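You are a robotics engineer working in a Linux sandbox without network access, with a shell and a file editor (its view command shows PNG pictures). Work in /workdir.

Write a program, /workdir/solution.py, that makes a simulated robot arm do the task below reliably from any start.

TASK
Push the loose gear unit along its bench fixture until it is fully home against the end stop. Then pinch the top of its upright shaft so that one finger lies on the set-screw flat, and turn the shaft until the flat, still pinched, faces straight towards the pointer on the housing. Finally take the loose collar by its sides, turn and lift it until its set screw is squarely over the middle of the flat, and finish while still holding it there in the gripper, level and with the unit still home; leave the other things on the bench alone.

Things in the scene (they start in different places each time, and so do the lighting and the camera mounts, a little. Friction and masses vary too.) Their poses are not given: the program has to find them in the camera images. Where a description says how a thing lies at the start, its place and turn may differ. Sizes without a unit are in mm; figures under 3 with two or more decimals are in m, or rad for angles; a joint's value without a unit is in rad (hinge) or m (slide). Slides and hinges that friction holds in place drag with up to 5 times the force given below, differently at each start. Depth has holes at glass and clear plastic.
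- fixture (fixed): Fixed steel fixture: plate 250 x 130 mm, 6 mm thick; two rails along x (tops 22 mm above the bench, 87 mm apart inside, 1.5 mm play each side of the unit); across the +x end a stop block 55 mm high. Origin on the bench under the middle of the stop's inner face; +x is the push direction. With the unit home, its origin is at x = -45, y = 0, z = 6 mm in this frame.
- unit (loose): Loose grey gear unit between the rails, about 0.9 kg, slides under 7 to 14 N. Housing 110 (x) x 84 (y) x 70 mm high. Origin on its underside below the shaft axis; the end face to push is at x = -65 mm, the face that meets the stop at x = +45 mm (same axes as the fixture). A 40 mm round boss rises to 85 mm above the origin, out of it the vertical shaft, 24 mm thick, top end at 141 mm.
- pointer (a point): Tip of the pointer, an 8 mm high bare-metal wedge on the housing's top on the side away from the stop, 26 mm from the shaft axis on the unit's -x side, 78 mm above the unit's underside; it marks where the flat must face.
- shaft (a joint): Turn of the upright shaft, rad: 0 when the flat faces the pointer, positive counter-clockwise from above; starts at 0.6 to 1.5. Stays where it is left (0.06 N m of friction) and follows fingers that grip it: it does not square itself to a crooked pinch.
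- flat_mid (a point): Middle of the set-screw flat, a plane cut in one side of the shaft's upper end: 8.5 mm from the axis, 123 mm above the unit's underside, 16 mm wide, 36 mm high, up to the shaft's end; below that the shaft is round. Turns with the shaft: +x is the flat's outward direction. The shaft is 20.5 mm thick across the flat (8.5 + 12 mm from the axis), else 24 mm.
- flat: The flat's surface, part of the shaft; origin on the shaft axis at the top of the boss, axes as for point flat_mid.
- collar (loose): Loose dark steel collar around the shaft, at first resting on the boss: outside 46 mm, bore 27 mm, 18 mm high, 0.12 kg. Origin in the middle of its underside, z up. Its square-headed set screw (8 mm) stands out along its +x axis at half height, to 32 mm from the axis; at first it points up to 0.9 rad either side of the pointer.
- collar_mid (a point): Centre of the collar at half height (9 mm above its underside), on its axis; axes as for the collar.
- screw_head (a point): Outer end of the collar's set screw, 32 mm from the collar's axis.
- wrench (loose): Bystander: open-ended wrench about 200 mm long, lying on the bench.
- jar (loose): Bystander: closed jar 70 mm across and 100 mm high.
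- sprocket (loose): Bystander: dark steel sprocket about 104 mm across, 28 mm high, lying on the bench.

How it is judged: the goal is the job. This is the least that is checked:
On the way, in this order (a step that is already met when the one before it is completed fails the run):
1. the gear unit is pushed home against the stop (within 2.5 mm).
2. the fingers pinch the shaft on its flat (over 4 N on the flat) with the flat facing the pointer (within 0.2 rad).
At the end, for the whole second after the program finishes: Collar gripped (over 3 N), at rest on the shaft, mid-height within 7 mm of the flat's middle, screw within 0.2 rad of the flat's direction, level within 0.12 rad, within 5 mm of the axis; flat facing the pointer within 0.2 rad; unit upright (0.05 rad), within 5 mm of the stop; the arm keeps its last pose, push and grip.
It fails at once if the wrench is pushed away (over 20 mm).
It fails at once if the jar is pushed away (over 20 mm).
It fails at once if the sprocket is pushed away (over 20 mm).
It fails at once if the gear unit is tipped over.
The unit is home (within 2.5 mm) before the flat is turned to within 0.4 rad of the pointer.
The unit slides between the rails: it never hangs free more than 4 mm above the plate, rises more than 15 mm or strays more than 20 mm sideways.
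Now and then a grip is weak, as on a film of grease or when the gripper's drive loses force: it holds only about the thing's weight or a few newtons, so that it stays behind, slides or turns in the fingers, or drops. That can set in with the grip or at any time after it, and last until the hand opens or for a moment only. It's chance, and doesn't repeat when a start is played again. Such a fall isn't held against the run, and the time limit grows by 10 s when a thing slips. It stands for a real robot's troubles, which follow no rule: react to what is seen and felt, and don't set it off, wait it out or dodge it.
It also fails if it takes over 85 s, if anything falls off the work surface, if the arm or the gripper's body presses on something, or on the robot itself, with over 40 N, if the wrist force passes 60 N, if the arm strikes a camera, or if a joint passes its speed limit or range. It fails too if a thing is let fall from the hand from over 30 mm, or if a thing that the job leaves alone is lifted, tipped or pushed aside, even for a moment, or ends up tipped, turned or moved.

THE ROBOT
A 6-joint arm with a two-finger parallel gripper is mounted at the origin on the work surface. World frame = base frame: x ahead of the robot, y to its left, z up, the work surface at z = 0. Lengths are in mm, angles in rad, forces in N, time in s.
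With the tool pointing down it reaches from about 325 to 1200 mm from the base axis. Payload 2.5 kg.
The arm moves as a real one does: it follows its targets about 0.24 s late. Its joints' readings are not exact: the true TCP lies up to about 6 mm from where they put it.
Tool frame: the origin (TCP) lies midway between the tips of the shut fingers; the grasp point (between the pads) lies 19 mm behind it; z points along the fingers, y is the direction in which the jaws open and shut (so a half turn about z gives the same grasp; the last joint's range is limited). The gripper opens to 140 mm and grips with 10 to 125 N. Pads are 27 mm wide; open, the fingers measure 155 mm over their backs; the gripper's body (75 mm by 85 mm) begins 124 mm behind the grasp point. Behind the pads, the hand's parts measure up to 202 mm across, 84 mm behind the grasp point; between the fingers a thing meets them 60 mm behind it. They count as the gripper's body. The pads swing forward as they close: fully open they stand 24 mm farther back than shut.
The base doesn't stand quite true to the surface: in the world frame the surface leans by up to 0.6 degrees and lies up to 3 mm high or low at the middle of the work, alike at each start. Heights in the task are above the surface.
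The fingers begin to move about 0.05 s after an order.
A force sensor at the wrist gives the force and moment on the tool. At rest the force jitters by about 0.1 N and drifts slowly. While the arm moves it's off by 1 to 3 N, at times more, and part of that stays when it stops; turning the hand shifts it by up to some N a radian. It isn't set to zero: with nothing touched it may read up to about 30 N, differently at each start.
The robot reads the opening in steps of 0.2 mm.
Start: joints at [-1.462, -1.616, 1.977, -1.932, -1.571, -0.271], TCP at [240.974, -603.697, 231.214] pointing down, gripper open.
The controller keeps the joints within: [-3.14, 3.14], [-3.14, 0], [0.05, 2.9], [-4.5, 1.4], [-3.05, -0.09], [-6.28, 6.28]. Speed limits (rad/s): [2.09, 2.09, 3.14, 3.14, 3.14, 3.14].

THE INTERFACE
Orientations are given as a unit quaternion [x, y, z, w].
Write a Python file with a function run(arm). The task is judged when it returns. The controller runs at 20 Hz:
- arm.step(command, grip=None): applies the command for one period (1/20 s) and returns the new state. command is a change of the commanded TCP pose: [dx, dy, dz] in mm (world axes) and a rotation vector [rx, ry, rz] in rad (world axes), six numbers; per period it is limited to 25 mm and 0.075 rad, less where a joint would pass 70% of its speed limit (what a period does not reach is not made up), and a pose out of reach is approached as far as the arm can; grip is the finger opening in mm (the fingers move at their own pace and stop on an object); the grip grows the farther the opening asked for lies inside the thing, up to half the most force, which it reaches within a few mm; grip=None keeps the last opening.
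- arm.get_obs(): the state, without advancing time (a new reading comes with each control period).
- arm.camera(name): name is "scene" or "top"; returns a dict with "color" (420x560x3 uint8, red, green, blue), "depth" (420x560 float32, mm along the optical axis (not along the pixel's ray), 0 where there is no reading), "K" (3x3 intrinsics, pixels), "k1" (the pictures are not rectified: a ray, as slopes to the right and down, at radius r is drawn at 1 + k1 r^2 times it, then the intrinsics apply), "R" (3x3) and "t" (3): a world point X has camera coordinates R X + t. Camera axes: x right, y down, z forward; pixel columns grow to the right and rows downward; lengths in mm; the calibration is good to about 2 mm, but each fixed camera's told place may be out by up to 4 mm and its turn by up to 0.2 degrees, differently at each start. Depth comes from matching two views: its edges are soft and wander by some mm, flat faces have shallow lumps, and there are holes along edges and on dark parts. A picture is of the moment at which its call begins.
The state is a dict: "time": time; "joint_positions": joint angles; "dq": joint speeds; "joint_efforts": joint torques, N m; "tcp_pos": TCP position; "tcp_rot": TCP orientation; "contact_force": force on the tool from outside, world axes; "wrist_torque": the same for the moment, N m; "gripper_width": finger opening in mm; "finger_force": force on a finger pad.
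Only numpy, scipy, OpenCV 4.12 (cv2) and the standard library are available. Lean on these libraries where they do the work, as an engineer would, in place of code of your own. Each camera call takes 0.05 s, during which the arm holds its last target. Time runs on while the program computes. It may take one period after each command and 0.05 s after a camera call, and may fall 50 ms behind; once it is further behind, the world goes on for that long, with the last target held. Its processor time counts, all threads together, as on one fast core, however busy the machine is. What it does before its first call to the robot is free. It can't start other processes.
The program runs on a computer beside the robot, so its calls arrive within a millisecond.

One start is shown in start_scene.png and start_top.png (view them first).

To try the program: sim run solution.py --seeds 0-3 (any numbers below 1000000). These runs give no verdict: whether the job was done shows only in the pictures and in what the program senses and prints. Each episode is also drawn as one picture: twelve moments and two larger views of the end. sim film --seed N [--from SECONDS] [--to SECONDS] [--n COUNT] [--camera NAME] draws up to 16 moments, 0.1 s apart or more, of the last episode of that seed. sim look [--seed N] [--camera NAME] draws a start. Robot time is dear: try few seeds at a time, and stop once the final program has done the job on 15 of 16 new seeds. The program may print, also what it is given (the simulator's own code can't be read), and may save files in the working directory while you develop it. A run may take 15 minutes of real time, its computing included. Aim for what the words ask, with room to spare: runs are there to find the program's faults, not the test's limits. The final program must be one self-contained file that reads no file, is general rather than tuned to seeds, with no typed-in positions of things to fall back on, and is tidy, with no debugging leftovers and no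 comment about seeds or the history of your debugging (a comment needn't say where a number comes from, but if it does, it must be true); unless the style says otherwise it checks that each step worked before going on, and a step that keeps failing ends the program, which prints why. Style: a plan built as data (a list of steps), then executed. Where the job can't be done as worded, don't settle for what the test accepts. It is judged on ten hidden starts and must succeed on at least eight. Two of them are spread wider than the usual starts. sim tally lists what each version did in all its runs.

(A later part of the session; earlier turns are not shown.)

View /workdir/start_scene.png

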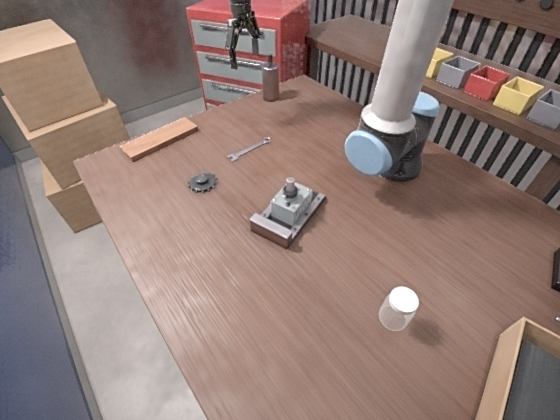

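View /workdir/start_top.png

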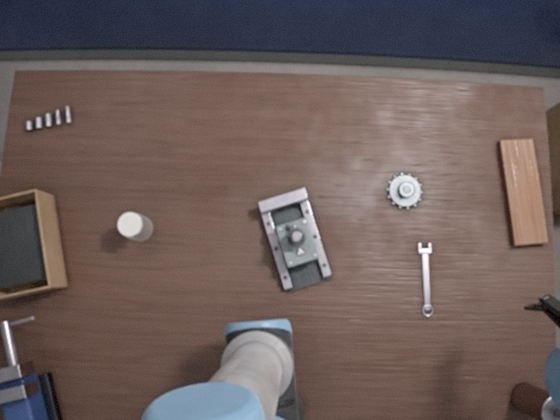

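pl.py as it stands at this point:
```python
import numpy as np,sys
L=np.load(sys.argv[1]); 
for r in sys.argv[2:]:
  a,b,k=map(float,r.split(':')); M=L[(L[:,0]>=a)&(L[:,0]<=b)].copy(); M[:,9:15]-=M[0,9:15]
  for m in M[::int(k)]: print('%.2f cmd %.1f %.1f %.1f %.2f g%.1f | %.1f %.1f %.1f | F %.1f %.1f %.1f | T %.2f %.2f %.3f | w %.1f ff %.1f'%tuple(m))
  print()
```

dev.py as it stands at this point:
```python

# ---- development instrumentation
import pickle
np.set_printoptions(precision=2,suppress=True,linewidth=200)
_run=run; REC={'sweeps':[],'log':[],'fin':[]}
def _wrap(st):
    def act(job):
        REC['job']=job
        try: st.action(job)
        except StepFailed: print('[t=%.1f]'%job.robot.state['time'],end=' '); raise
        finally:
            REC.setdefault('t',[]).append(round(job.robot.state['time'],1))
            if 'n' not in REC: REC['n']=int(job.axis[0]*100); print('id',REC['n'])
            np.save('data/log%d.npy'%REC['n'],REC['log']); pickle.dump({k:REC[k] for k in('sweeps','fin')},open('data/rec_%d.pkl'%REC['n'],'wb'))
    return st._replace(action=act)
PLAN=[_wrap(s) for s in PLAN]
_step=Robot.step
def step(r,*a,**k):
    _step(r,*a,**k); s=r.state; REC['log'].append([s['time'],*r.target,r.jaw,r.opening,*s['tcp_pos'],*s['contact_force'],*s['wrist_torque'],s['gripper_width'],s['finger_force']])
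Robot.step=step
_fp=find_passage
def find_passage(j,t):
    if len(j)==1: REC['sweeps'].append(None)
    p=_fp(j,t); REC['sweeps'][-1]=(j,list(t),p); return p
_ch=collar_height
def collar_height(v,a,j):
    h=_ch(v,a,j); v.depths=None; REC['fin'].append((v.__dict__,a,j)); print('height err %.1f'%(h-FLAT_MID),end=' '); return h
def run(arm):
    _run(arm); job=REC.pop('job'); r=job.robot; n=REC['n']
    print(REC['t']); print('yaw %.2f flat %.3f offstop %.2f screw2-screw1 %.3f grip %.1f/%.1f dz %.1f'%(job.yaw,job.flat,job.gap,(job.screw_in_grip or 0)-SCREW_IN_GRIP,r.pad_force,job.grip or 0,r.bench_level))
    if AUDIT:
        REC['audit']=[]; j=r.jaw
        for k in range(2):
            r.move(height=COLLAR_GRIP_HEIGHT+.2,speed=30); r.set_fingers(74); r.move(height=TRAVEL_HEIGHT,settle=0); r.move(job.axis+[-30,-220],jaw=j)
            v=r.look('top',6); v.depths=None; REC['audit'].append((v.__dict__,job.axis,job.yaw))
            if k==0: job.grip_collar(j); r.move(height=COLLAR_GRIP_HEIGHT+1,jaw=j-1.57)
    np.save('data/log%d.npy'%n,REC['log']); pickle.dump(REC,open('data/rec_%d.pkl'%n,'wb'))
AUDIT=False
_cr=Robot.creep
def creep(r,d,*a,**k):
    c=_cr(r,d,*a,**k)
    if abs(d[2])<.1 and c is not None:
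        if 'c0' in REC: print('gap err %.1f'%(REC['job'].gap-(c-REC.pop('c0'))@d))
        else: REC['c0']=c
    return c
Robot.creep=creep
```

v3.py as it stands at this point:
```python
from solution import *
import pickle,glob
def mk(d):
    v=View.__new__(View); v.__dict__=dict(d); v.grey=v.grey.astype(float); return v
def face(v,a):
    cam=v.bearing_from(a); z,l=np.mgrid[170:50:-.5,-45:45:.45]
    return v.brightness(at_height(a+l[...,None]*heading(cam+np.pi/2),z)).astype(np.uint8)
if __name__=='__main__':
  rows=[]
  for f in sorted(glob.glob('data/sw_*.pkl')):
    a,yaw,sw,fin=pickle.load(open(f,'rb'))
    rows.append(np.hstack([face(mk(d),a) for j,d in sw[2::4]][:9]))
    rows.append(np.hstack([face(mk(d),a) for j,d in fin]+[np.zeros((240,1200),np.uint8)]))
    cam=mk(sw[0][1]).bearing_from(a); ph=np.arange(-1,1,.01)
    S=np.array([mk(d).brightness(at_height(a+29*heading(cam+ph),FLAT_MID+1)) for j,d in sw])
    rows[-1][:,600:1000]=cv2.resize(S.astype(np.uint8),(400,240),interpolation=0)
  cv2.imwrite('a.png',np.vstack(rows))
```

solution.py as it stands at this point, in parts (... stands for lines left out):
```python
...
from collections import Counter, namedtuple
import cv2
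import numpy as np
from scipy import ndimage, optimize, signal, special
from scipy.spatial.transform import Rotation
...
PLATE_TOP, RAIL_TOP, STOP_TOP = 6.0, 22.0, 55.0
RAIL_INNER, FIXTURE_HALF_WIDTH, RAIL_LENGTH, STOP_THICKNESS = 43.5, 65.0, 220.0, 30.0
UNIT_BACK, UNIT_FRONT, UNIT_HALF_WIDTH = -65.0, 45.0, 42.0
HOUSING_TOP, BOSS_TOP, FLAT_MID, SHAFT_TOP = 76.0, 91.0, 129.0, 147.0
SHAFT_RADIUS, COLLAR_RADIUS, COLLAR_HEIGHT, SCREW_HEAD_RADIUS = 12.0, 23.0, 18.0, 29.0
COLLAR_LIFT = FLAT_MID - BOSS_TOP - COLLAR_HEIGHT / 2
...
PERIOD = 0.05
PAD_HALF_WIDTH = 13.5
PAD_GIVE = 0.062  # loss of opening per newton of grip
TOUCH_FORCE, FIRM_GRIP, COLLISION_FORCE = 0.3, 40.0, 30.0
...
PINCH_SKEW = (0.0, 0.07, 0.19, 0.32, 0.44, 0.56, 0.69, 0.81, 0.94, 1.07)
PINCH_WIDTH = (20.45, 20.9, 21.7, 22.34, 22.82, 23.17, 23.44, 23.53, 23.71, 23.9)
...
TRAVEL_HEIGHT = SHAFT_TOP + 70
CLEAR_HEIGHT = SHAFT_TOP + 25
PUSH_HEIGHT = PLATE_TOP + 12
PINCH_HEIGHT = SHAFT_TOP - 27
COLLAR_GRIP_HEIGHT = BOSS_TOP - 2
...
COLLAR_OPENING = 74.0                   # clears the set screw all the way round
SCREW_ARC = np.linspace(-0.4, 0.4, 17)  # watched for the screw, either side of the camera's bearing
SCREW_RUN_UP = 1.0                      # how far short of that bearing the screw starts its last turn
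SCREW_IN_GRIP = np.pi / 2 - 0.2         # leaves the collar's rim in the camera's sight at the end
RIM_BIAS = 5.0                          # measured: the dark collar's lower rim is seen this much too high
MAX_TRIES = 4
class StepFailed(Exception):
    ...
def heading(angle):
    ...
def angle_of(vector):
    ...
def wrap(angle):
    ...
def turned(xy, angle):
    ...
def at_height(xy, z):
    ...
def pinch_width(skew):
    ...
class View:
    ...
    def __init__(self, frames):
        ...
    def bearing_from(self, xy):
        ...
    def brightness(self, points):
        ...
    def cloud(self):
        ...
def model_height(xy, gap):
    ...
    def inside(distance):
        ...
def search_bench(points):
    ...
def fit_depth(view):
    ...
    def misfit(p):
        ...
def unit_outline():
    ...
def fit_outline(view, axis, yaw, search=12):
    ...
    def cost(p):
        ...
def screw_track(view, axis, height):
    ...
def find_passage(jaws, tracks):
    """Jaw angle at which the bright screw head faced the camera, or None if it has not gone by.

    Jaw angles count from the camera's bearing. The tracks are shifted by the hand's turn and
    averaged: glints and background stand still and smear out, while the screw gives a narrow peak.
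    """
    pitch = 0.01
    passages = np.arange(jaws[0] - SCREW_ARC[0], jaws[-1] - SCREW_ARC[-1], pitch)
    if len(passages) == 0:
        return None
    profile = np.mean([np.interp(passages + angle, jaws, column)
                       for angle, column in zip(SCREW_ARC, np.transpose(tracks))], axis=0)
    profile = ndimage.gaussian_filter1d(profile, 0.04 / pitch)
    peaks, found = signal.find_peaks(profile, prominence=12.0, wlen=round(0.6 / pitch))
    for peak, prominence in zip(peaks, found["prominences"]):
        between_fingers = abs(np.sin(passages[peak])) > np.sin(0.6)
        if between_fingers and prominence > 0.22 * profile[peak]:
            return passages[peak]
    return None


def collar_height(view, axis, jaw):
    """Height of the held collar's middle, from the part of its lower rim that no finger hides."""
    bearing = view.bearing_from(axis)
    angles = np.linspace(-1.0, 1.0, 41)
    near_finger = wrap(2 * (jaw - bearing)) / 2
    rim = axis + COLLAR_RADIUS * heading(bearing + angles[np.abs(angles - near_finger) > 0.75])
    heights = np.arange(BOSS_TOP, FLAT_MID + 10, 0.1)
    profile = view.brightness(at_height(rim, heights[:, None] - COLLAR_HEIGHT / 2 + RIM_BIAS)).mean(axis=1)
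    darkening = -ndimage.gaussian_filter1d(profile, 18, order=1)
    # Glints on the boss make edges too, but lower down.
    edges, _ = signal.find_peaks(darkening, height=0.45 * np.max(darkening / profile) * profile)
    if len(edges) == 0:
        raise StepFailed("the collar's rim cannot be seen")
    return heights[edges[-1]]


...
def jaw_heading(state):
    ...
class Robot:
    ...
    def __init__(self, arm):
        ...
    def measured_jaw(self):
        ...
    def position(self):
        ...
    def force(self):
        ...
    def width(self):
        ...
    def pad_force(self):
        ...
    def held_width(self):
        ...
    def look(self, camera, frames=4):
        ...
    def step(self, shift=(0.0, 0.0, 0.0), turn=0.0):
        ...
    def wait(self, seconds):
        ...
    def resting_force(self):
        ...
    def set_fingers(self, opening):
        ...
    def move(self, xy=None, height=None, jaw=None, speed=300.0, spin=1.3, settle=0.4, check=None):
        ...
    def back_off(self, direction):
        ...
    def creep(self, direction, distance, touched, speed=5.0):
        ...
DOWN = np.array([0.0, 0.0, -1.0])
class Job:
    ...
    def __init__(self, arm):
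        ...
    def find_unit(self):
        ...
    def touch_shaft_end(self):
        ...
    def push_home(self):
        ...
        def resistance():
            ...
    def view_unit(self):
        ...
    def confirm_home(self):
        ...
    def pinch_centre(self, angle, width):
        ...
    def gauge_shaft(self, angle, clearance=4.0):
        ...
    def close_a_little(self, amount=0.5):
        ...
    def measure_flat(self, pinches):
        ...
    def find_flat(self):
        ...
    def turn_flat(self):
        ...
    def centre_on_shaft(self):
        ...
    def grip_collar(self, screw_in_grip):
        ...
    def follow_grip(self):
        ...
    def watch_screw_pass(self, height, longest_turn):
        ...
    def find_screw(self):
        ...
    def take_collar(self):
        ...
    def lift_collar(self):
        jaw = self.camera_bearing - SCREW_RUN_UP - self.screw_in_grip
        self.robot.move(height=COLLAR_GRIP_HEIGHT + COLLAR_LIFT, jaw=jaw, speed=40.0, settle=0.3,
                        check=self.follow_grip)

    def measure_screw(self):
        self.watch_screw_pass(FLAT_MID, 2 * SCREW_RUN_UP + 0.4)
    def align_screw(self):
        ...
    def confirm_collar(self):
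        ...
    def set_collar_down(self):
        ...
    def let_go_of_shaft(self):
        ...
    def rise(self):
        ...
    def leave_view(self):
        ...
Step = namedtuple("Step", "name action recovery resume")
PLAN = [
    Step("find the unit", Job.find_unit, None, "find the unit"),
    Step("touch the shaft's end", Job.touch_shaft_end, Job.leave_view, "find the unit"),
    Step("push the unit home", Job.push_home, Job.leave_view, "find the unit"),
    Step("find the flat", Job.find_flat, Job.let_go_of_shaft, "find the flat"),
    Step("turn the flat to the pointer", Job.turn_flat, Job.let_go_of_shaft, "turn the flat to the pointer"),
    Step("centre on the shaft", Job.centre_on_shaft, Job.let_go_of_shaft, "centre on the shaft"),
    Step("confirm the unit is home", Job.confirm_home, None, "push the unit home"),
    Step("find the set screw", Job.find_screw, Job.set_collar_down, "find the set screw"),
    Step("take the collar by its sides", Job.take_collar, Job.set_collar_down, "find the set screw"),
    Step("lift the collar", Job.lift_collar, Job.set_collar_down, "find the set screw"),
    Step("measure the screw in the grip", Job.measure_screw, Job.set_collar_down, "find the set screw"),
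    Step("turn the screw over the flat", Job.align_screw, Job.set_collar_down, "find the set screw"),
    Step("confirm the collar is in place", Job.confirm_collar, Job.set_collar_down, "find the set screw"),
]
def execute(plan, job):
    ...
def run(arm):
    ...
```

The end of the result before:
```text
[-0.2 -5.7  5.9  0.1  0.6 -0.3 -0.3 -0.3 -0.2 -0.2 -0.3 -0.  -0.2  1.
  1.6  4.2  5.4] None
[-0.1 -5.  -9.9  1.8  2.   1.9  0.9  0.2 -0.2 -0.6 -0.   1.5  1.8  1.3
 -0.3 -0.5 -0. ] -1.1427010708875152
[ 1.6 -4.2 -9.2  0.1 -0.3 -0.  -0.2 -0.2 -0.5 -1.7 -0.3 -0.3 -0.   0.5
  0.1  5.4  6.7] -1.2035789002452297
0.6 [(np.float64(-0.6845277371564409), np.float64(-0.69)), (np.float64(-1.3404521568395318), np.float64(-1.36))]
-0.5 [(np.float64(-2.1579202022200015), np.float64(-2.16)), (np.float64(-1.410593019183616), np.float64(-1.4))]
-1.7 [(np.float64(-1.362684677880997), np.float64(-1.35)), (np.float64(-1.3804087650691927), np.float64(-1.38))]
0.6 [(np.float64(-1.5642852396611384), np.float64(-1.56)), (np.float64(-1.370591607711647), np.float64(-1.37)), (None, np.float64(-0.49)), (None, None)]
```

```bash
cd /workdir; python3 - <<'E'
s=open('solution.py').read()
def rep(a,b):
    global s
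    assert s.count(a)==1,(a,s.count(a)); s=s.replace(a,b)
rep('''    # Glints on the boss make edges too, but lower down.
    edges, _ = signal.find_peaks(darkening, height=0.45 * np.max(darkening / profile) * profile)
''','''    # Glints on the boss make strong edges too, but lower down.
    strong = np.maximum(0.45 * np.max(darkening / profile) * profile, 0.35 * darkening.max())
    edges, _ = signal.find_peaks(darkening, height=strong)
    edges = edges[heights[edges] < FLAT_MID + 5]
''')
rep('''        jaw = self.camera_bearing - SCREW_RUN_UP - self.screw_in_grip
        self.robot.move(height=COLLAR_GRIP_HEIGHT + COLLAR_LIFT, jaw=jaw, speed=40.0, settle=0.3,
                        check=self.follow_grip)

    def measure_screw(self):
''','''        self.robot.move(height=COLLAR_GRIP_HEIGHT + COLLAR_LIFT, speed=50.0, settle=0.1, check=self.follow_grip)

    def measure_screw(self):
        jaw = self.camera_bearing - SCREW_RUN_UP - self.screw_in_grip
        self.robot.move(jaw=jaw, settle=0.25, check=self.follow_grip)
''')
open('solution.py','w').write(s)
s=open('dev.py').read()
rep("    np.save('data/log%d.npy'%n,","""        job.confirm_home(); print('audit offstop %.2f'%job.gap,end=' '); job.measure_flat([]); print('flat %.3f'%job.flat)
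    np.save('data/log%d.npy'%n,""")
rep("v=r.look('top',6); v.depths=None;","v=r.look('top',6); print('depth gap %.1f'%fit_depth(v)[2]); v.depths=None;")
rep("if AUDIT:","if AUDIT and r.state['time']<60:")
open('dev.py','w').write(s)
E
python3 - <<'E'
from v3 import *
for f in sorted(glob.glob('data/sw_*.pkl')):
    a,yaw,sw,fin=pickle.load(open(f,'rb'))
    print(np.round([collar_height(mk(d),a,j)-FLAT_MID for j,d in fin+sw[:30:3]],1))
for f in sorted(glob.glob('data/rec_*.pkl')):
    R=pickle.load(open(f,'rb')); d,a,j=R['fin'][0]; print(round(collar_height(mk(d),a,j)-FLAT_MID,1))
E
```

```text
[ -0.2  -5.7 -10.8   0.1   0.6  -0.3  -0.3  -0.3  -0.2  -0.2  -0.3  -0.
  -0.2]
[-0.1 -5.  -9.9  1.8  2.   1.9  0.9  0.2 -0.2 -0.6 -0.   1.5  1.8]
[ 1.6 -4.2 -9.2  0.1 -0.3 -0.  -0.2 -0.2 -0.5 -1.7 -0.3 -0.3 -0. ]
0.6
-0.5
-1.7
0.6
```

```bash
cd /workdir; rm data/rec_*; (cat solution.py dev.py; echo AUDIT=True) > t.py; sim run t.py --seeds 20-23; python3 v4.py $(ls data/rec_* | sed 's/.*_//;s/.pkl//') | grep sweep
```

View /workdir/a.png

```text
seed 20: stopped at 57.80 s: the force at the wrist passed 60 N (57.8 s, 0.23 s of it while the program computed)
  peaks (forces smoothed over 0.04 s; joint_speed as a share of its limit): {'wrist_N': 67.21, 'joint_speed': 0.44}
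  printed:
    id 50097
    gap err 0.4
    [t=35.2] Trying again to find the set screw: no firm grip on the collar (36 N at 45.4 mm)
    height err 0.1 height err 0.1 Done: holding the collar with its set screw over the flat.
    [0.0, 4.5, 16.0, 23.1, 29.2, 31.9, 32.9, 35.2, 42.6, 44.2, 45.0, 49.2, 51.5, 52.2]
    yaw 0.03 flat 0.000 offstop -0.05 screw2-screw1 0.023 grip 61.8/61.4 dz 6.0
    depth gap -0.6
seed 21: stopped at 59.11 s: the force at the wrist passed 60 N (59.11 s, 0.24 s of it while the program computed)
  peaks (forces smoothed over 0.04 s; joint_speed as a share of its limit): {'wrist_N': 70.12, 'joint_speed': 0.42}
  printed:
    id 57202
    gap err -1.5
    [t=35.9] Trying again to find the set screw: the grip on the collar fell from 48 to 6 N
    height err -0.2 height err -0.2 Done: holding the collar with its set screw over the flat.
    [0.0, 4.8, 16.0, 23.1, 29.6, 32.4, 33.4, 35.9, 44.0, 45.8, 46.6, 50.9, 52.8, 53.5]
    yaw -0.28 flat 0.010 offstop -0.12 screw2-screw1 -0.027 grip 61.9/61.7 dz 5.4
    depth gap 0.8
seed 22: stopped at 65.48 s: the force at the wrist passed 60 N (65.48 s, 0.27 s of it while the program computed)
  peaks (forces smoothed over 0.04 s; joint_speed as a share of its limit): {'wrist_N': 72.48, 'joint_speed': 0.41}
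  printed:
    id 60740
    gap err -0.6
    [t=21.6] Trying again to find the flat: the fingers could not be centred on the shaft
    [t=42.7] Trying again to find the set screw: no firm grip on the collar (36 N at 45.4 mm)
    height err 2.0 height err 2.0 Done: holding the collar with its set screw over the flat.
    [0.0, 4.7, 16.5, 21.6, 30.8, 36.7, 39.4, 40.4, 42.7, 50.2, 51.8, 52.7, 57.0, 59.2, 59.9]
    yaw 0.10 flat 0.010 offstop 0.09 screw2-screw1 0.003 grip 61.9/61.7 dz 5.4
    depth gap 2.1
seed 23: stopped at 95.01 s: out of time (95.01 s, 0.14 s of it while the program computed)
  peaks (forces smoothed over 0.04 s; joint_speed as a share of its limit): {'wrist_N': 22.86, 'joint_speed': 0.44}
  printed:
    id 60835
    gap err 1.4
    [t=43.2] Trying again to lift the collar: the grip on the collar fell from 47 to 10 N
    [t=51.4] Trying again to measure the screw in the grip: the set screw was not seen to turn with the hand
    [t=71.5] Trying again to measure the screw in the grip: the set screw was not seen to turn with the hand
    [t=91.8] Trying again to measure the screw in the grip: the set screw was not seen to turn with the hand
seed 20 drawn, picture: /workdir/pics/film_34_20.png
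seed 21 drawn, picture: /workdir/pics/film_34_21.png
seed 22 drawn, picture: /workdir/pics/film_34_22.png
seed 23 drawn, picture: /workdir/pics/film_34_23.png
4 run
  sweep -3.25 -1.02 -1.5840452301097527 contrast 0.26
  sweep -2.34 -0.8 -1.3942535158123393 contrast 0.42
  sweep -3.26 -0.39 -0.9565139779504874 contrast 0.14
  sweep -2.34 -0.73 -1.3442402124905795 contrast 0.33
  sweep -3.26 -0.95 -1.5956599844172006 contrast 0.69
  sweep -2.34 -0.73 -1.3741040569558305 contrast 0.47
  sweep -3.25 -0.81 -1.4538481240233114 contrast 0.54
  sweep -2.34 -0.1 None contrast 0.23
  sweep -3.25 -1.02 -1.612727852811247 contrast 0.25
  sweep -2.34 -0.1 None contrast 0.17
  sweep -3.25 -0.74 -1.3827493936147572 contrast 0.52
  sweep -2.34 -0.1 None contrast 0.17
```

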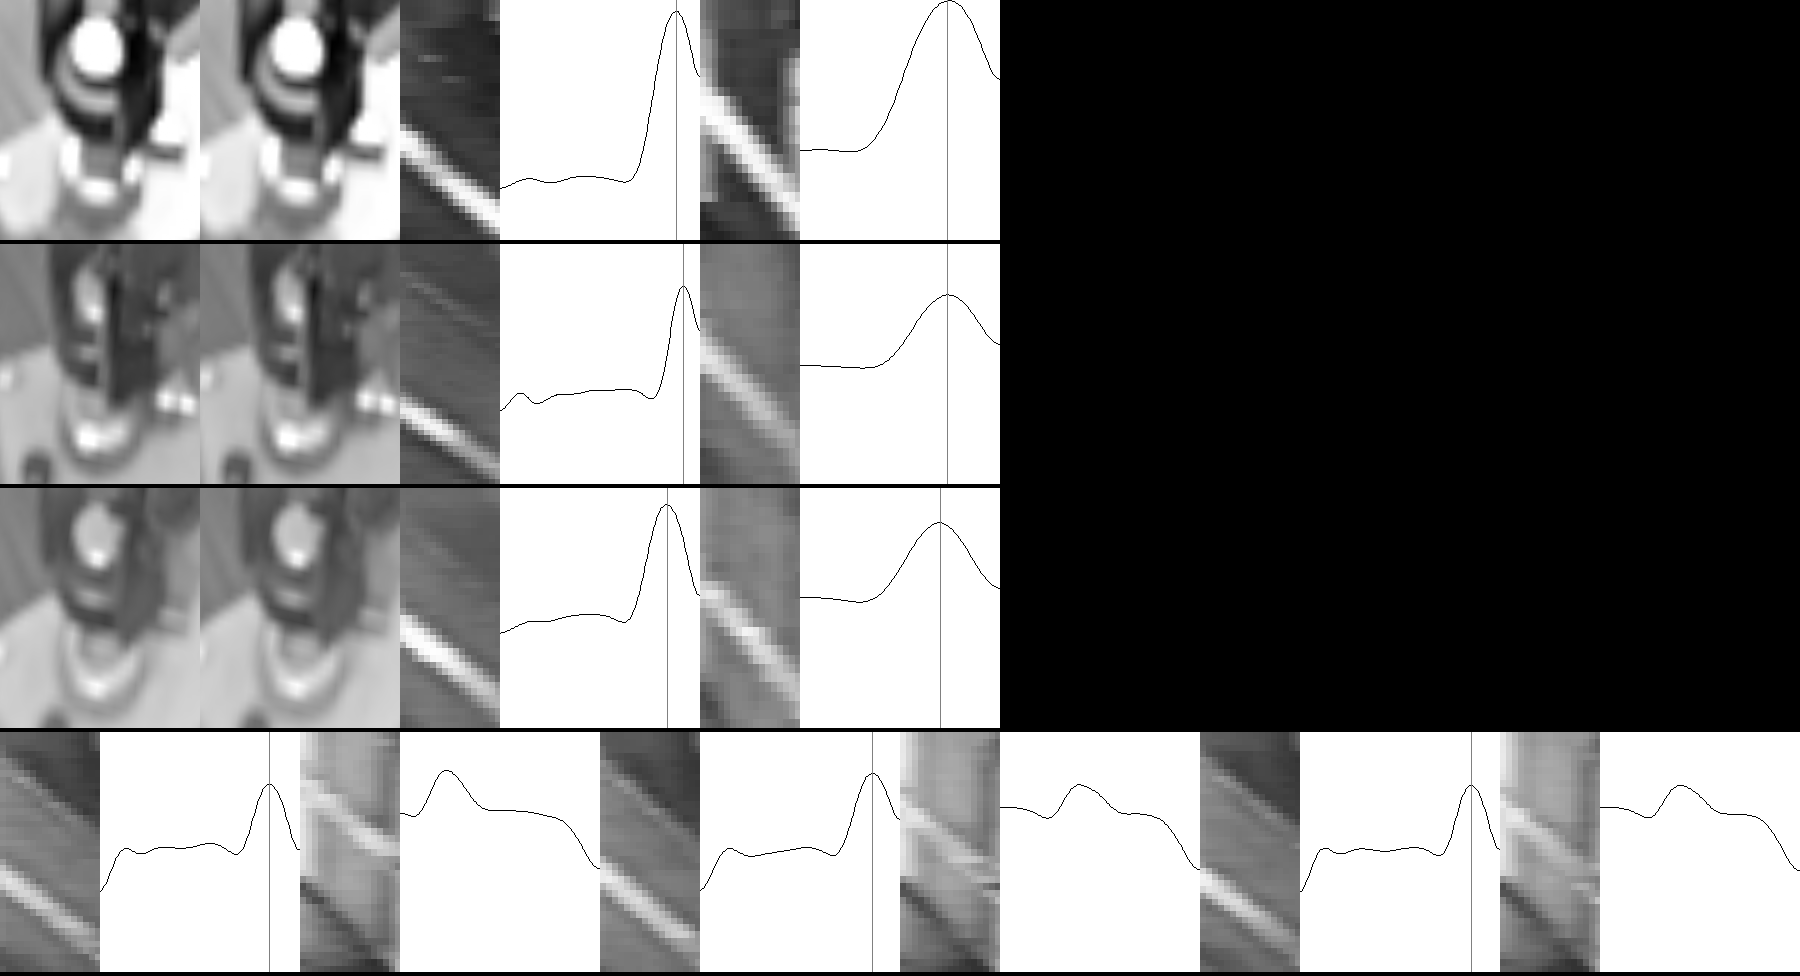

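```bash
cd /workdir; f(){ python3 pl.py "$@" | sed 's/| [^F|]*| F/| F/'; }; f data/log50097.npy 34.6:35.8:1; f data/log57202.npy 35.1:36.4:1;  f data/log60740.npy 17.6:21.7:1
python3 - <<'E'
from v3 import *
for f in sorted(glob.glob('data/sw_*.pkl')):
    a,yaw,sw,fin=pickle.load(open(f,'rb')); b=mk(sw[0][1]).bearing_from(a); j=np.unwrap([j for j,d in sw])-b
    for r,z in [(29,0),(29,2),(29,4),(28,4),(27,4),(26,4),(27,6),(27,8)]:
        t=[mk(d).brightness(at_height(a+r*heading(b+SCREW_ARC),FLAT_MID+z)) for _,d in sw]
        ps=np.arange(j[0]+.4,j[-1]-.3,.01); pr=ndimage.gaussian_filter1d(np.mean([np.interp(ps+x,j,c) for x,c in zip(SCREW_ARC,np.transpose(t))],0),4)
        p,q=signal.find_peaks(pr,prominence=3,wlen=60); print(r,z,[(round(float(ps[i]),2),int(pr[i]),round(float(x/pr[i]),2)) for i,x in zip(p,q['prominences'])])
    print()
E
```

```text
34.63 cmd 561.8 -69.9 95.0 -1.54 g54.0 | F 0.0 0.0 0.0 | T 0.00 0.00 0.000 | w 56.0 ff 0.0
34.68 cmd 561.8 -69.9 95.0 -1.54 g52.0 | F 0.1 0.1 0.1 | T -0.02 -0.00 0.003 | w 54.0 ff 0.0
34.73 cmd 561.8 -69.9 95.0 -1.54 g50.0 | F 0.2 0.2 0.0 | T -0.01 0.00 0.004 | w 52.0 ff 0.0
34.78 cmd 561.8 -69.9 95.0 -1.54 g48.0 | F 0.2 0.2 -0.1 | T -0.02 -0.01 0.008 | w 50.0 ff 0.0
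34.83 cmd 561.8 -69.9 95.0 -1.54 g48.0 | F 0.1 0.1 -0.1 | T -0.01 0.00 -0.002 | w 48.1 ff 0.0
34.88 cmd 561.8 -69.9 95.0 -1.54 g48.0 | F 0.1 -0.0 0.2 | T -0.01 0.01 -0.009 | w 47.9 ff 0.0
34.93 cmd 561.8 -69.9 95.0 -1.54 g40.0 | F 0.0 -0.2 0.2 | T -0.00 0.01 0.007 | w 47.9 ff 0.0
34.98 cmd 561.8 -69.9 95.0 -1.54 g40.0 | F 0.0 -0.2 6.2 | T 0.09 0.14 -0.012 | w 42.7 ff 61.6
35.03 cmd 561.8 -69.9 95.0 -1.54 g40.0 | F -0.7 0.2 6.6 | T 0.07 0.15 0.011 | w 42.7 ff 61.5
35.08 cmd 561.8 -69.9 95.0 -1.54 g40.0 | F -0.4 0.1 6.9 | T 0.06 0.16 0.002 | w 42.7 ff 61.5
35.13 cmd 561.8 -69.9 95.0 -1.54 g40.0 | F -0.4 -0.2 4.2 | T -0.10 0.14 -0.003 | w 42.3 ff 48.0
35.18 cmd 561.8 -69.9 95.0 -1.54 g40.0 | F -0.1 -0.8 0.1 | T -0.16 0.06 -0.002 | w 43.2 ff 35.7
35.23 cmd 561.8 -69.9 95.0 -1.54 g40.0 | F 0.2 -0.5 0.9 | T -0.14 -0.11 0.011 | w 44.3 ff 11.0
35.28 cmd 561.8 -69.9 95.0 -1.54 g40.0 | F 0.3 -0.5 0.6 | T -0.16 -0.08 0.012 | w 44.3 ff 9.0
35.33 cmd 561.8 -69.9 95.0 -1.54 g40.0 | F 0.4 -0.6 0.7 | T -0.17 -0.08 -0.001 | w 44.3 ff 8.7
35.38 cmd 561.8 -69.9 95.0 -1.54 g40.0 | F 0.2 -0.4 0.7 | T -0.17 -0.09 0.009 | w 44.3 ff 8.7
35.43 cmd 561.8 -69.9 95.0 -1.54 g40.0 | F 0.2 -0.5 0.8 | T -0.17 -0.07 0.008 | w 44.3 ff 8.7
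35.48 cmd 561.8 -69.9 95.0 -1.54 g40.0 | F 0.2 -0.5 0.8 | T -0.17 -0.06 -0.009 | w 44.3 ff 8.7
35.53 cmd 561.8 -69.9 95.0 -1.54 g40.0 | F 0.3 -0.5 0.7 | T -0.18 -0.07 0.001 | w 44.3 ff 8.7
35.58 cmd 561.8 -69.9 95.0 -1.54 g74.0 | F 0.3 -0.2 0.8 | T -0.16 -0.07 -0.000 | w 44.3 ff 8.7
35.63 cmd 561.8 -69.9 95.0 -1.54 g74.0 | F 0.3 0.1 -0.2 | T -0.01 -0.00 0.002 | w 54.2 ff 0.0
35.68 cmd 561.8 -69.9 95.0 -1.54 g74.0 | F 0.3 0.0 -0.2 | T 0.00 0.01 0.015 | w 66.8 ff 0.0
35.73 cmd 561.8 -69.9 95.0 -1.54 g74.0 | F 0.5 -0.3 -0.4 | T -0.02 -0.00 0.008 | w 73.8 ff 0.0
35.78 cmd 561.8 -69.9 95.0 -1.54 g74.0 | F 0.5 -0.3 -0.2 | T 0.01 0.02 -0.017 | w 74.0 ff 0.0

35.10 cmd 616.5 -34.1 94.4 -1.85 g52.0 | F 0.0 0.0 0.0 | T 0.00 0.00 0.000 | w 54.0 ff 0.0
35.15 cmd 616.5 -34.1 94.4 -1.85 g50.0 | F 0.0 -0.2 -0.0 | T 0.01 0.00 -0.009 | w 52.0 ff 0.0
35.20 cmd 616.5 -34.1 94.4 -1.85 g48.0 | F -0.1 -0.2 0.1 | T -0.02 -0.01 0.004 | w 50.0 ff 0.0
35.25 cmd 616.5 -34.1 94.4 -1.85 g48.0 | F 0.2 -0.1 -0.0 | T 0.00 0.00 -0.000 | w 48.1 ff 0.0
35.30 cmd 616.5 -34.1 94.4 -1.85 g48.0 | F 0.1 -0.1 -0.1 | T 0.01 0.01 -0.008 | w 47.9 ff 0.0
35.35 cmd 616.5 -34.1 94.4 -1.85 g40.0 | F 0.2 -0.0 0.1 | T -0.02 0.00 -0.008 | w 47.9 ff 0.0
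35.40 cmd 616.5 -34.1 94.4 -1.85 g40.0 | F 1.8 0.1 3.4 | T -0.01 -0.17 0.007 | w 42.3 ff 52.5
35.45 cmd 616.5 -34.1 94.4 -1.85 g40.0 | F 0.1 0.5 5.6 | T 0.12 0.13 0.004 | w 42.1 ff 56.2
35.50 cmd 616.5 -34.1 94.4 -1.85 g40.0 | F -0.1 0.4 6.0 | T 0.09 0.11 0.003 | w 42.1 ff 56.2
35.55 cmd 616.5 -34.1 94.4 -1.85 g40.0 | F 0.8 0.2 5.0 | T -0.04 -0.15 0.008 | w 42.1 ff 54.7
35.60 cmd 616.5 -34.1 94.4 -1.85 g40.0 | F 0.9 0.2 0.9 | T -0.04 -0.21 0.002 | w 42.3 ff 48.4
35.65 cmd 616.5 -34.1 94.6 -1.85 g40.0 | F 0.4 0.2 0.7 | T -0.05 -0.07 0.006 | w 44.3 ff 10.3
35.70 cmd 616.5 -34.1 94.9 -1.85 g40.0 | F 0.3 0.1 0.8 | T -0.08 -0.11 0.001 | w 44.5 ff 6.9
35.75 cmd 616.5 -34.1 95.1 -1.85 g40.0 | F 0.2 0.3 0.1 | T -0.05 -0.06 0.015 | w 44.5 ff 6.5
35.80 cmd 616.5 -34.1 95.4 -1.85 g40.0 | F 0.1 0.3 -0.3 | T -0.04 -0.03 0.003 | w 44.5 ff 6.5
35.85 cmd 616.5 -34.1 95.4 -1.86 g40.0 | F 0.3 0.0 -0.6 | T -0.03 -0.02 0.001 | w 44.5 ff 6.4
35.90 cmd 616.5 -34.1 95.4 -1.86 g40.0 | F 0.3 -0.0 -0.5 | T -0.03 -0.01 0.012 | w 44.5 ff 6.4
35.95 cmd 616.5 -34.1 95.4 -1.86 g40.0 | F 0.3 0.0 -0.6 | T -0.04 -0.02 0.015 | w 44.5 ff 6.4
36.00 cmd 616.5 -34.1 95.4 -1.86 g40.0 | F 0.3 0.3 -0.6 | T -0.04 -0.02 0.020 | w 44.5 ff 6.4
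36.05 cmd 616.5 -34.1 95.4 -1.86 g40.0 | F -0.2 -0.0 -0.5 | T -0.03 -0.03 -0.003 | w 44.5 ff 6.4
36.10 cmd 616.5 -34.1 95.4 -1.86 g40.0 | F -0.0 -0.1 -0.6 | T -0.04 -0.02 0.002 | w 44.5 ff 6.3
36.15 cmd 616.5 -34.1 95.4 -1.86 g40.0 | F 0.0 0.1 -0.4 | T -0.02 -0.02 0.002 | w 44.5 ff 6.3
36.20 cmd 616.5 -34.1 95.4 -1.86 g40.0 | F 0.1 0.5 -0.3 | T -0.02 -0.02 -0.001 | w 44.5 ff 6.3
36.25 cmd 616.5 -34.1 94.9 -1.86 g40.0 | F 0.4 0.1 -0.5 | T -0.02 -0.02 0.005 | w 44.5 ff 6.3
36.30 cmd 616.5 -34.1 94.4 -1.86 g40.0 | F 0.1 0.3 0.5 | T -0.03 0.05 -0.006 | w 44.5 ff 6.4
36.35 cmd 616.5 -34.1 94.4 -1.86 g74.0 | F -0.1 0.6 0.7 | T 0.03 0.05 -0.011 | w 44.5 ff 6.4
36.40 cmd 616.5 -34.1 94.4 -1.86 g74.0 | F -0.2 0.4 0.4 | T -0.01 -0.00 0.007 | w 54.4 ff 0.0

17.61 cmd 669.2 -63.5 125.4 1.67 g54.0 | F 0.0 0.0 0.0 | T 0.00 0.00 0.000 | w 54.0 ff 0.0
17.66 cmd 669.2 -63.5 125.4 1.67 g54.0 | F 0.7 0.1 -0.6 | T -0.01 -0.01 0.001 | w 54.0 ff 0.0
17.71 cmd 669.2 -63.5 125.4 1.67 g54.0 | F -0.5 0.6 -1.3 | T -0.00 0.01 0.009 | w 54.0 ff 0.0
17.76 cmd 669.2 -63.5 125.4 1.67 g54.0 | F 0.0 -0.0 0.2 | T -0.00 0.02 0.006 | w 54.0 ff 0.0
17.81 cmd 669.2 -63.5 125.4 1.67 g54.0 | F -0.6 0.7 0.1 | T 0.02 0.01 0.019 | w 54.0 ff 0.0
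17.86 cmd 669.2 -63.5 125.4 1.67 g54.0 | F -1.2 0.5 0.3 | T 0.01 0.01 0.044 | w 54.0 ff 0.0
17.91 cmd 669.2 -63.5 125.4 1.67 g49.2 | F -1.3 0.6 0.3 | T 0.00 0.01 0.034 | w 54.0 ff 0.0
17.96 cmd 669.2 -63.5 125.4 1.67 g49.2 | F -1.7 1.0 0.4 | T 0.00 0.02 0.028 | w 49.5 ff 0.0
18.01 cmd 669.2 -63.5 125.4 1.67 g49.2 | F -1.5 1.0 0.0 | T 0.02 0.03 0.015 | w 49.3 ff 0.0
18.06 cmd 669.2 -63.5 125.4 1.67 g48.0 | F -1.5 0.9 0.1 | T -0.02 0.03 0.003 | w 49.3 ff 0.0
18.11 cmd 669.2 -63.5 125.4 1.67 g46.8 | F -1.5 0.7 -0.1 | T -0.00 0.02 0.011 | w 47.9 ff 0.0
18.16 cmd 669.2 -63.5 125.4 1.67 g45.6 | F -1.4 1.0 -0.0 | T -0.01 0.00 0.022 | w 46.8 ff 0.0
18.21 cmd 669.2 -63.5 125.4 1.67 g44.4 | F -1.3 0.8 -0.0 | T -0.00 -0.01 0.019 | w 45.7 ff 0.0
18.26 cmd 669.2 -63.5 125.4 1.67 g43.2 | F -1.1 1.0 0.1 | T 0.01 0.01 0.028 | w 44.3 ff 0.0
18.31 cmd 669.2 -63.5 125.4 1.67 g42.0 | F -0.9 0.9 0.1 | T 0.01 0.01 0.019 | w 43.2 ff 0.0
18.36 cmd 669.2 -63.5 125.4 1.67 g40.8 | F -0.8 1.0 0.1 | T 0.01 0.01 0.011 | w 42.1 ff 0.0
18.41 cmd 669.2 -63.5 125.4 1.67 g39.6 | F -1.0 1.0 0.2 | T 0.01 -0.01 0.029 | w 40.7 ff 0.0
18.46 cmd 669.2 -63.5 125.4 1.67 g38.4 | F -1.1 0.8 0.3 | T 0.02 0.02 0.019 | w 39.6 ff 0.0
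18.51 cmd 669.2 -63.5 125.4 1.67 g37.2 | F -0.8 0.7 0.3 | T -0.00 -0.01 0.004 | w 38.5 ff 0.0
18.56 cmd 669.2 -63.5 125.4 1.67 g36.0 | F -0.9 1.1 0.4 | T 0.02 0.01 0.022 | w 37.1 ff 0.0
18.61 cmd 669.2 -63.5 125.4 1.67 g34.8 | F -0.7 0.9 0.1 | T 0.00 0.01 0.006 | w 36.0 ff 0.0
18.66 cmd 669.2 -63.5 125.4 1.67 g33.6 | F -0.9 1.0 0.3 | T -0.00 0.01 0.015 | w 34.9 ff 0.0
18.71 cmd 669.2 -63.5 125.4 1.67 g32.4 | F -0.9 -0.3 0.6 | T -0.42 0.04 0.023 | w 33.8 ff 0.6
18.76 cmd 669.2 -63.5 125.4 1.67 g31.9 | F -0.8 0.5 0.8 | T -0.27 0.08 0.007 | w 32.4 ff 0.4
18.81 cmd 669.3 -64.5 125.4 1.67 g32.0 | F -1.2 -0.9 1.1 | T -0.61 0.13 -0.002 | w 31.9 ff 0.9
18.86 cmd 669.4 -65.5 125.4 1.67 g32.0 | F -1.3 -0.2 0.9 | T -0.42 0.09 0.012 | w 31.9 ff 0.6
18.91 cmd 669.5 -66.4 125.4 1.67 g32.0 | F -0.8 0.7 0.1 | T -0.03 0.02 0.010 | w 31.9 ff 0.1
18.96 cmd 669.6 -67.4 125.4 1.67 g32.0 | F -1.1 0.9 0.2 | T 0.01 0.01 0.014 | w 31.9 ff 0.0
19.01 cmd 669.6 -67.4 125.4 1.67 g32.0 | F -1.3 0.9 0.6 | T 0.01 0.00 0.003 | w 31.9 ff 0.0
19.06 cmd 669.6 -67.4 125.4 1.67 g32.0 | F -1.2 0.7 0.1 | T 0.01 0.02 0.013 | w 31.9 ff 0.0
19.11 cmd 669.6 -67.4 125.4 1.67 g32.0 | F -0.8 0.4 0.3 | T -0.02 0.00 0.012 | w 31.9 ff 0.0
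19.16 cmd 669.6 -67.4 125.4 1.67 g32.0 | F -1.0 0.5 0.4 | T -0.01 0.01 0.025 | w 31.9 ff 0.0
19.21 cmd 669.6 -67.4 125.4 1.67 g32.0 | F -1.5 1.0 0.1 | T 0.02 0.02 0.023 | w 31.9 ff 0.0
19.26 cmd 669.6 -67.4 125.4 1.67 g27.2 | F -1.3 0.9 -0.1 | T -0.01 0.02 0.038 | w 31.9 ff 0.0
19.31 cmd 669.6 -67.4 125.4 1.67 g27.2 | F -1.3 1.2 -0.1 | T 0.00 0.01 0.032 | w 27.4 ff 0.0
19.36 cmd 669.6 -67.4 125.4 1.67 g27.2 | F -1.1 0.9 -0.0 | T 0.01 0.03 0.012 | w 27.2 ff 0.0
19.41 cmd 669.6 -67.4 125.4 1.67 g26.7 | F -1.3 1.2 -0.2 | T -0.00 0.03 0.041 | w 27.2 ff 0.0
19.46 cmd 669.6 -67.4 125.4 1.67 g26.2 | F -1.3 1.1 0.2 | T 0.01 0.02 0.029 | w 26.8 ff 0.0
19.51 cmd 669.6 -67.4 125.4 1.67 g25.7 | F -1.4 1.0 -0.2 | T -0.00 0.02 0.021 | w 26.1 ff 0.0
19.56 cmd 669.6 -67.4 125.4 1.67 g25.2 | F -1.3 1.0 -0.1 | T -0.00 0.02 0.015 | w 25.6 ff 0.0
19.61 cmd 669.6 -67.4 125.4 1.67 g24.7 | F -1.0 1.0 -0.1 | T -0.06 0.04 0.019 | w 25.2 ff 0.1
19.66 cmd 669.6 -67.4 125.4 1.67 g24.2 | F -1.4 -0.2 0.0 | T -0.43 0.04 0.017 | w 24.7 ff 0.6
19.71 cmd 669.6 -67.4 125.4 1.67 g23.7 | F -1.4 -0.5 -0.1 | T -0.55 0.05 0.032 | w 24.3 ff 0.8
19.76 cmd 669.6 -67.6 125.4 1.67 g32.0 | F -1.5 0.0 0.0 | T -0.46 0.09 0.043 | w 23.9 ff 1.3
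19.81 cmd 669.6 -67.8 125.4 1.67 g32.0 | F -1.6 1.1 -0.2 | T 0.01 0.02 0.038 | w 31.3 ff 0.0
19.86 cmd 669.6 -68.0 125.4 1.67 g32.0 | F -1.5 1.0 0.1 | T 0.00 0.03 0.032 | w 31.9 ff 0.0
19.91 cmd 669.7 -68.2 125.4 1.67 g32.0 | F -1.4 1.3 -0.1 | T 0.01 0.02 0.017 | w 31.9 ff 0.0
19.96 cmd 669.7 -68.2 125.4 1.67 g32.0 | F -1.3 1.0 -0.1 | T 0.00 0.01 0.025 | w 31.9 ff 0.0
20.01 cmd 669.7 -68.2 125.4 1.67 g32.0 | F -1.6 0.8 -0.0 | T 0.01 0.02 0.021 | w 31.9 ff 0.0
20.06 cmd 669.7 -68.2 125.4 1.67 g32.0 | F -1.5 0.8 -0.2 | T 0.00 0.03 0.038 | w 31.9 ff 0.0
20.11 cmd 669.7 -68.2 125.4 1.67 g32.0 | F -1.7 0.9 -0.0 | T 0.00 0.03 0.039 | w 31.9 ff 0.0
20.16 cmd 669.7 -68.2 125.4 1.67 g32.0 | F -1.4 0.8 0.1 | T -0.01 0.02 0.028 | w 31.9 ff 0.0
20.21 cmd 669.7 -68.2 125.4 1.67 g27.2 | F -1.4 0.7 0.2 | T -0.02 0.01 0.035 | w 31.9 ff 0.0
20.26 cmd 669.7 -68.2 125.4 1.67 g27.2 | F -1.6 0.7 -0.1 | T -0.02 0.02 0.031 | w 27.4 ff 0.0
20.31 cmd 669.7 -68.2 125.4 1.67 g27.2 | F -1.7 0.8 -0.2 | T -0.01 0.02 0.034 | w 27.2 ff 0.0
20.36 cmd 669.7 -68.2 125.4 1.67 g26.7 | F -1.4 0.9 0.1 | T 0.00 0.03 0.039 | w 27.2 ff 0.0
20.41 cmd 669.7 -68.2 125.4 1.67 g26.2 | F -1.5 1.0 0.1 | T -0.01 0.02 0.046 | w 26.8 ff 0.0
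20.46 cmd 669.7 -68.2 125.4 1.67 g25.7 | F -1.6 0.9 -0.0 | T -0.01 0.02 0.027 | w 26.1 ff 0.0
20.51 cmd 669.7 -68.2 125.4 1.67 g25.2 | F -1.5 0.9 -0.1 | T -0.01 0.04 0.029 | w 25.6 ff 0.0
20.56 cmd 669.7 -68.2 125.4 1.67 g24.7 | F -1.6 0.9 -0.0 | T -0.01 0.03 0.033 | w 25.2 ff 0.0
20.61 cmd 669.7 -68.2 125.4 1.67 g24.2 | F -1.7 2.2 0.6 | T 0.42 0.10 0.025 | w 24.7 ff 0.6
20.66 cmd 669.7 -68.2 125.4 1.67 g23.7 | F -1.5 2.5 0.8 | T 0.57 0.09 0.029 | w 24.3 ff 0.9
20.71 cmd 669.6 -68.0 125.4 1.67 g32.0 | F -1.5 2.5 1.0 | T 0.54 0.13 0.014 | w 23.9 ff 1.6
20.76 cmd 669.6 -67.8 125.4 1.67 g32.0 | F -1.4 0.9 0.2 | T 0.00 0.03 0.016 | w 31.3 ff 0.0
20.81 cmd 669.6 -67.6 125.4 1.67 g32.0 | F -1.5 1.0 -0.2 | T -0.01 0.02 0.028 | w 31.9 ff 0.0
20.86 cmd 669.6 -67.4 125.4 1.67 g32.0 | F -1.4 0.9 -0.2 | T -0.01 0.02 0.018 | w 31.9 ff 0.0
20.91 cmd 669.6 -67.4 125.4 1.67 g32.0 | F -1.4 0.8 -0.3 | T 0.01 0.02 0.033 | w 31.9 ff 0.0
20.96 cmd 669.6 -67.4 125.4 1.67 g32.0 | F -1.4 0.9 -0.1 | T -0.01 0.02 0.013 | w 31.9 ff 0.0
21.01 cmd 669.6 -67.4 125.4 1.67 g32.0 | F -1.4 1.0 0.1 | T -0.00 0.02 0.026 | w 31.9 ff 0.0
21.06 cmd 669.6 -67.4 125.4 1.67 g32.0 | F -1.4 0.8 -0.0 | T -0.01 0.03 0.038 | w 31.9 ff 0.0
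21.11 cmd 669.6 -67.4 125.4 1.67 g32.0 | F -1.3 0.7 0.0 | T -0.00 0.03 0.015 | w 31.9 ff 0.0
21.16 cmd 669.6 -67.4 125.4 1.67 g27.2 | F -1.1 0.9 0.0 | T -0.01 0.01 0.011 | w 31.9 ff 0.0
21.21 cmd 669.6 -67.4 125.4 1.67 g27.2 | F -1.1 0.9 0.1 | T 0.01 0.03 0.027 | w 27.4 ff 0.0
21.26 cmd 669.6 -67.4 125.4 1.67 g27.2 | F -1.0 0.8 0.1 | T -0.02 0.01 0.016 | w 27.2 ff 0.0
21.31 cmd 669.6 -67.4 125.4 1.67 g26.7 | F -1.4 0.9 0.2 | T 0.01 -0.01 0.022 | w 27.2 ff 0.0
21.36 cmd 669.6 -67.4 125.4 1.67 g26.2 | F -1.3 0.8 0.3 | T 0.00 0.02 0.026 | w 26.8 ff 0.0
21.41 cmd 669.6 -67.4 125.4 1.67 g25.7 | F -1.2 1.0 0.1 | T -0.00 0.01 0.028 | w 26.1 ff 0.0
21.46 cmd 669.6 -67.4 125.4 1.67 g25.2 | F -1.2 0.8 0.1 | T 0.00 0.02 0.011 | w 25.6 ff 0.0
21.51 cmd 669.6 -67.4 125.4 1.67 g24.7 | F -1.2 0.7 0.1 | T 0.00 0.01 0.025 | w 25.2 ff 0.0
21.56 cmd 669.6 -67.4 125.4 1.67 g24.2 | F -1.1 0.2 0.2 | T -0.24 -0.00 0.018 | w 24.7 ff 0.3
21.61 cmd 669.6 -67.4 125.4 1.67 g23.7 | F -1.2 -0.5 0.1 | T -0.53 -0.00 0.023 | w 24.3 ff 0.8
21.66 cmd 669.6 -67.4 125.4 1.67 g32.0 | F -1.3 -0.3 0.3 | T -0.42 0.02 0.037 | w 23.9 ff 1.3

29 0 [(-0.8, 128, 0.16)]
29 2 [(-0.78, 140, 0.22)]
29 4 [(-0.77, 150, 0.24)]
28 4 [(-0.77, 153, 0.25)]
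27 4 [(-0.77, 151, 0.25)]
26 4 [(-0.77, 149, 0.25)]
27 6 [(-0.77, 143, 0.25)]
27 8 [(-0.77, 123, 0.23)]

29 0 [(-1.79, 186, 0.02), (-1.14, 204, 0.16)]
29 2 [(-1.78, 176, 0.02), (-1.14, 224, 0.27)]
29 4 [(-1.76, 155, 0.03), (-1.15, 229, 0.38)]
28 4 [(-1.75, 130, 0.05), (-1.15, 226, 0.48)]
27 4 [(-1.73, 113, 0.05), (-1.14, 211, 0.51)]
26 4 [(-1.71, 99, 0.04), (-1.13, 193, 0.52)]
27 6 [(-1.13, 186, 0.51)]
27 8 [(-1.13, 161, 0.45)]

29 0 [(-1.2, 190, 0.25)]
29 2 [(-1.21, 195, 0.32)]
29 4 [(-1.21, 191, 0.38)]
28 4 [(-1.21, 182, 0.44)]
27 4 [(-1.21, 173, 0.51)]
26 4 [(-1.21, 163, 0.56)]
27 6 [(-1.21, 160, 0.55)]
27 8 [(-1.21, 143, 0.52)]
```

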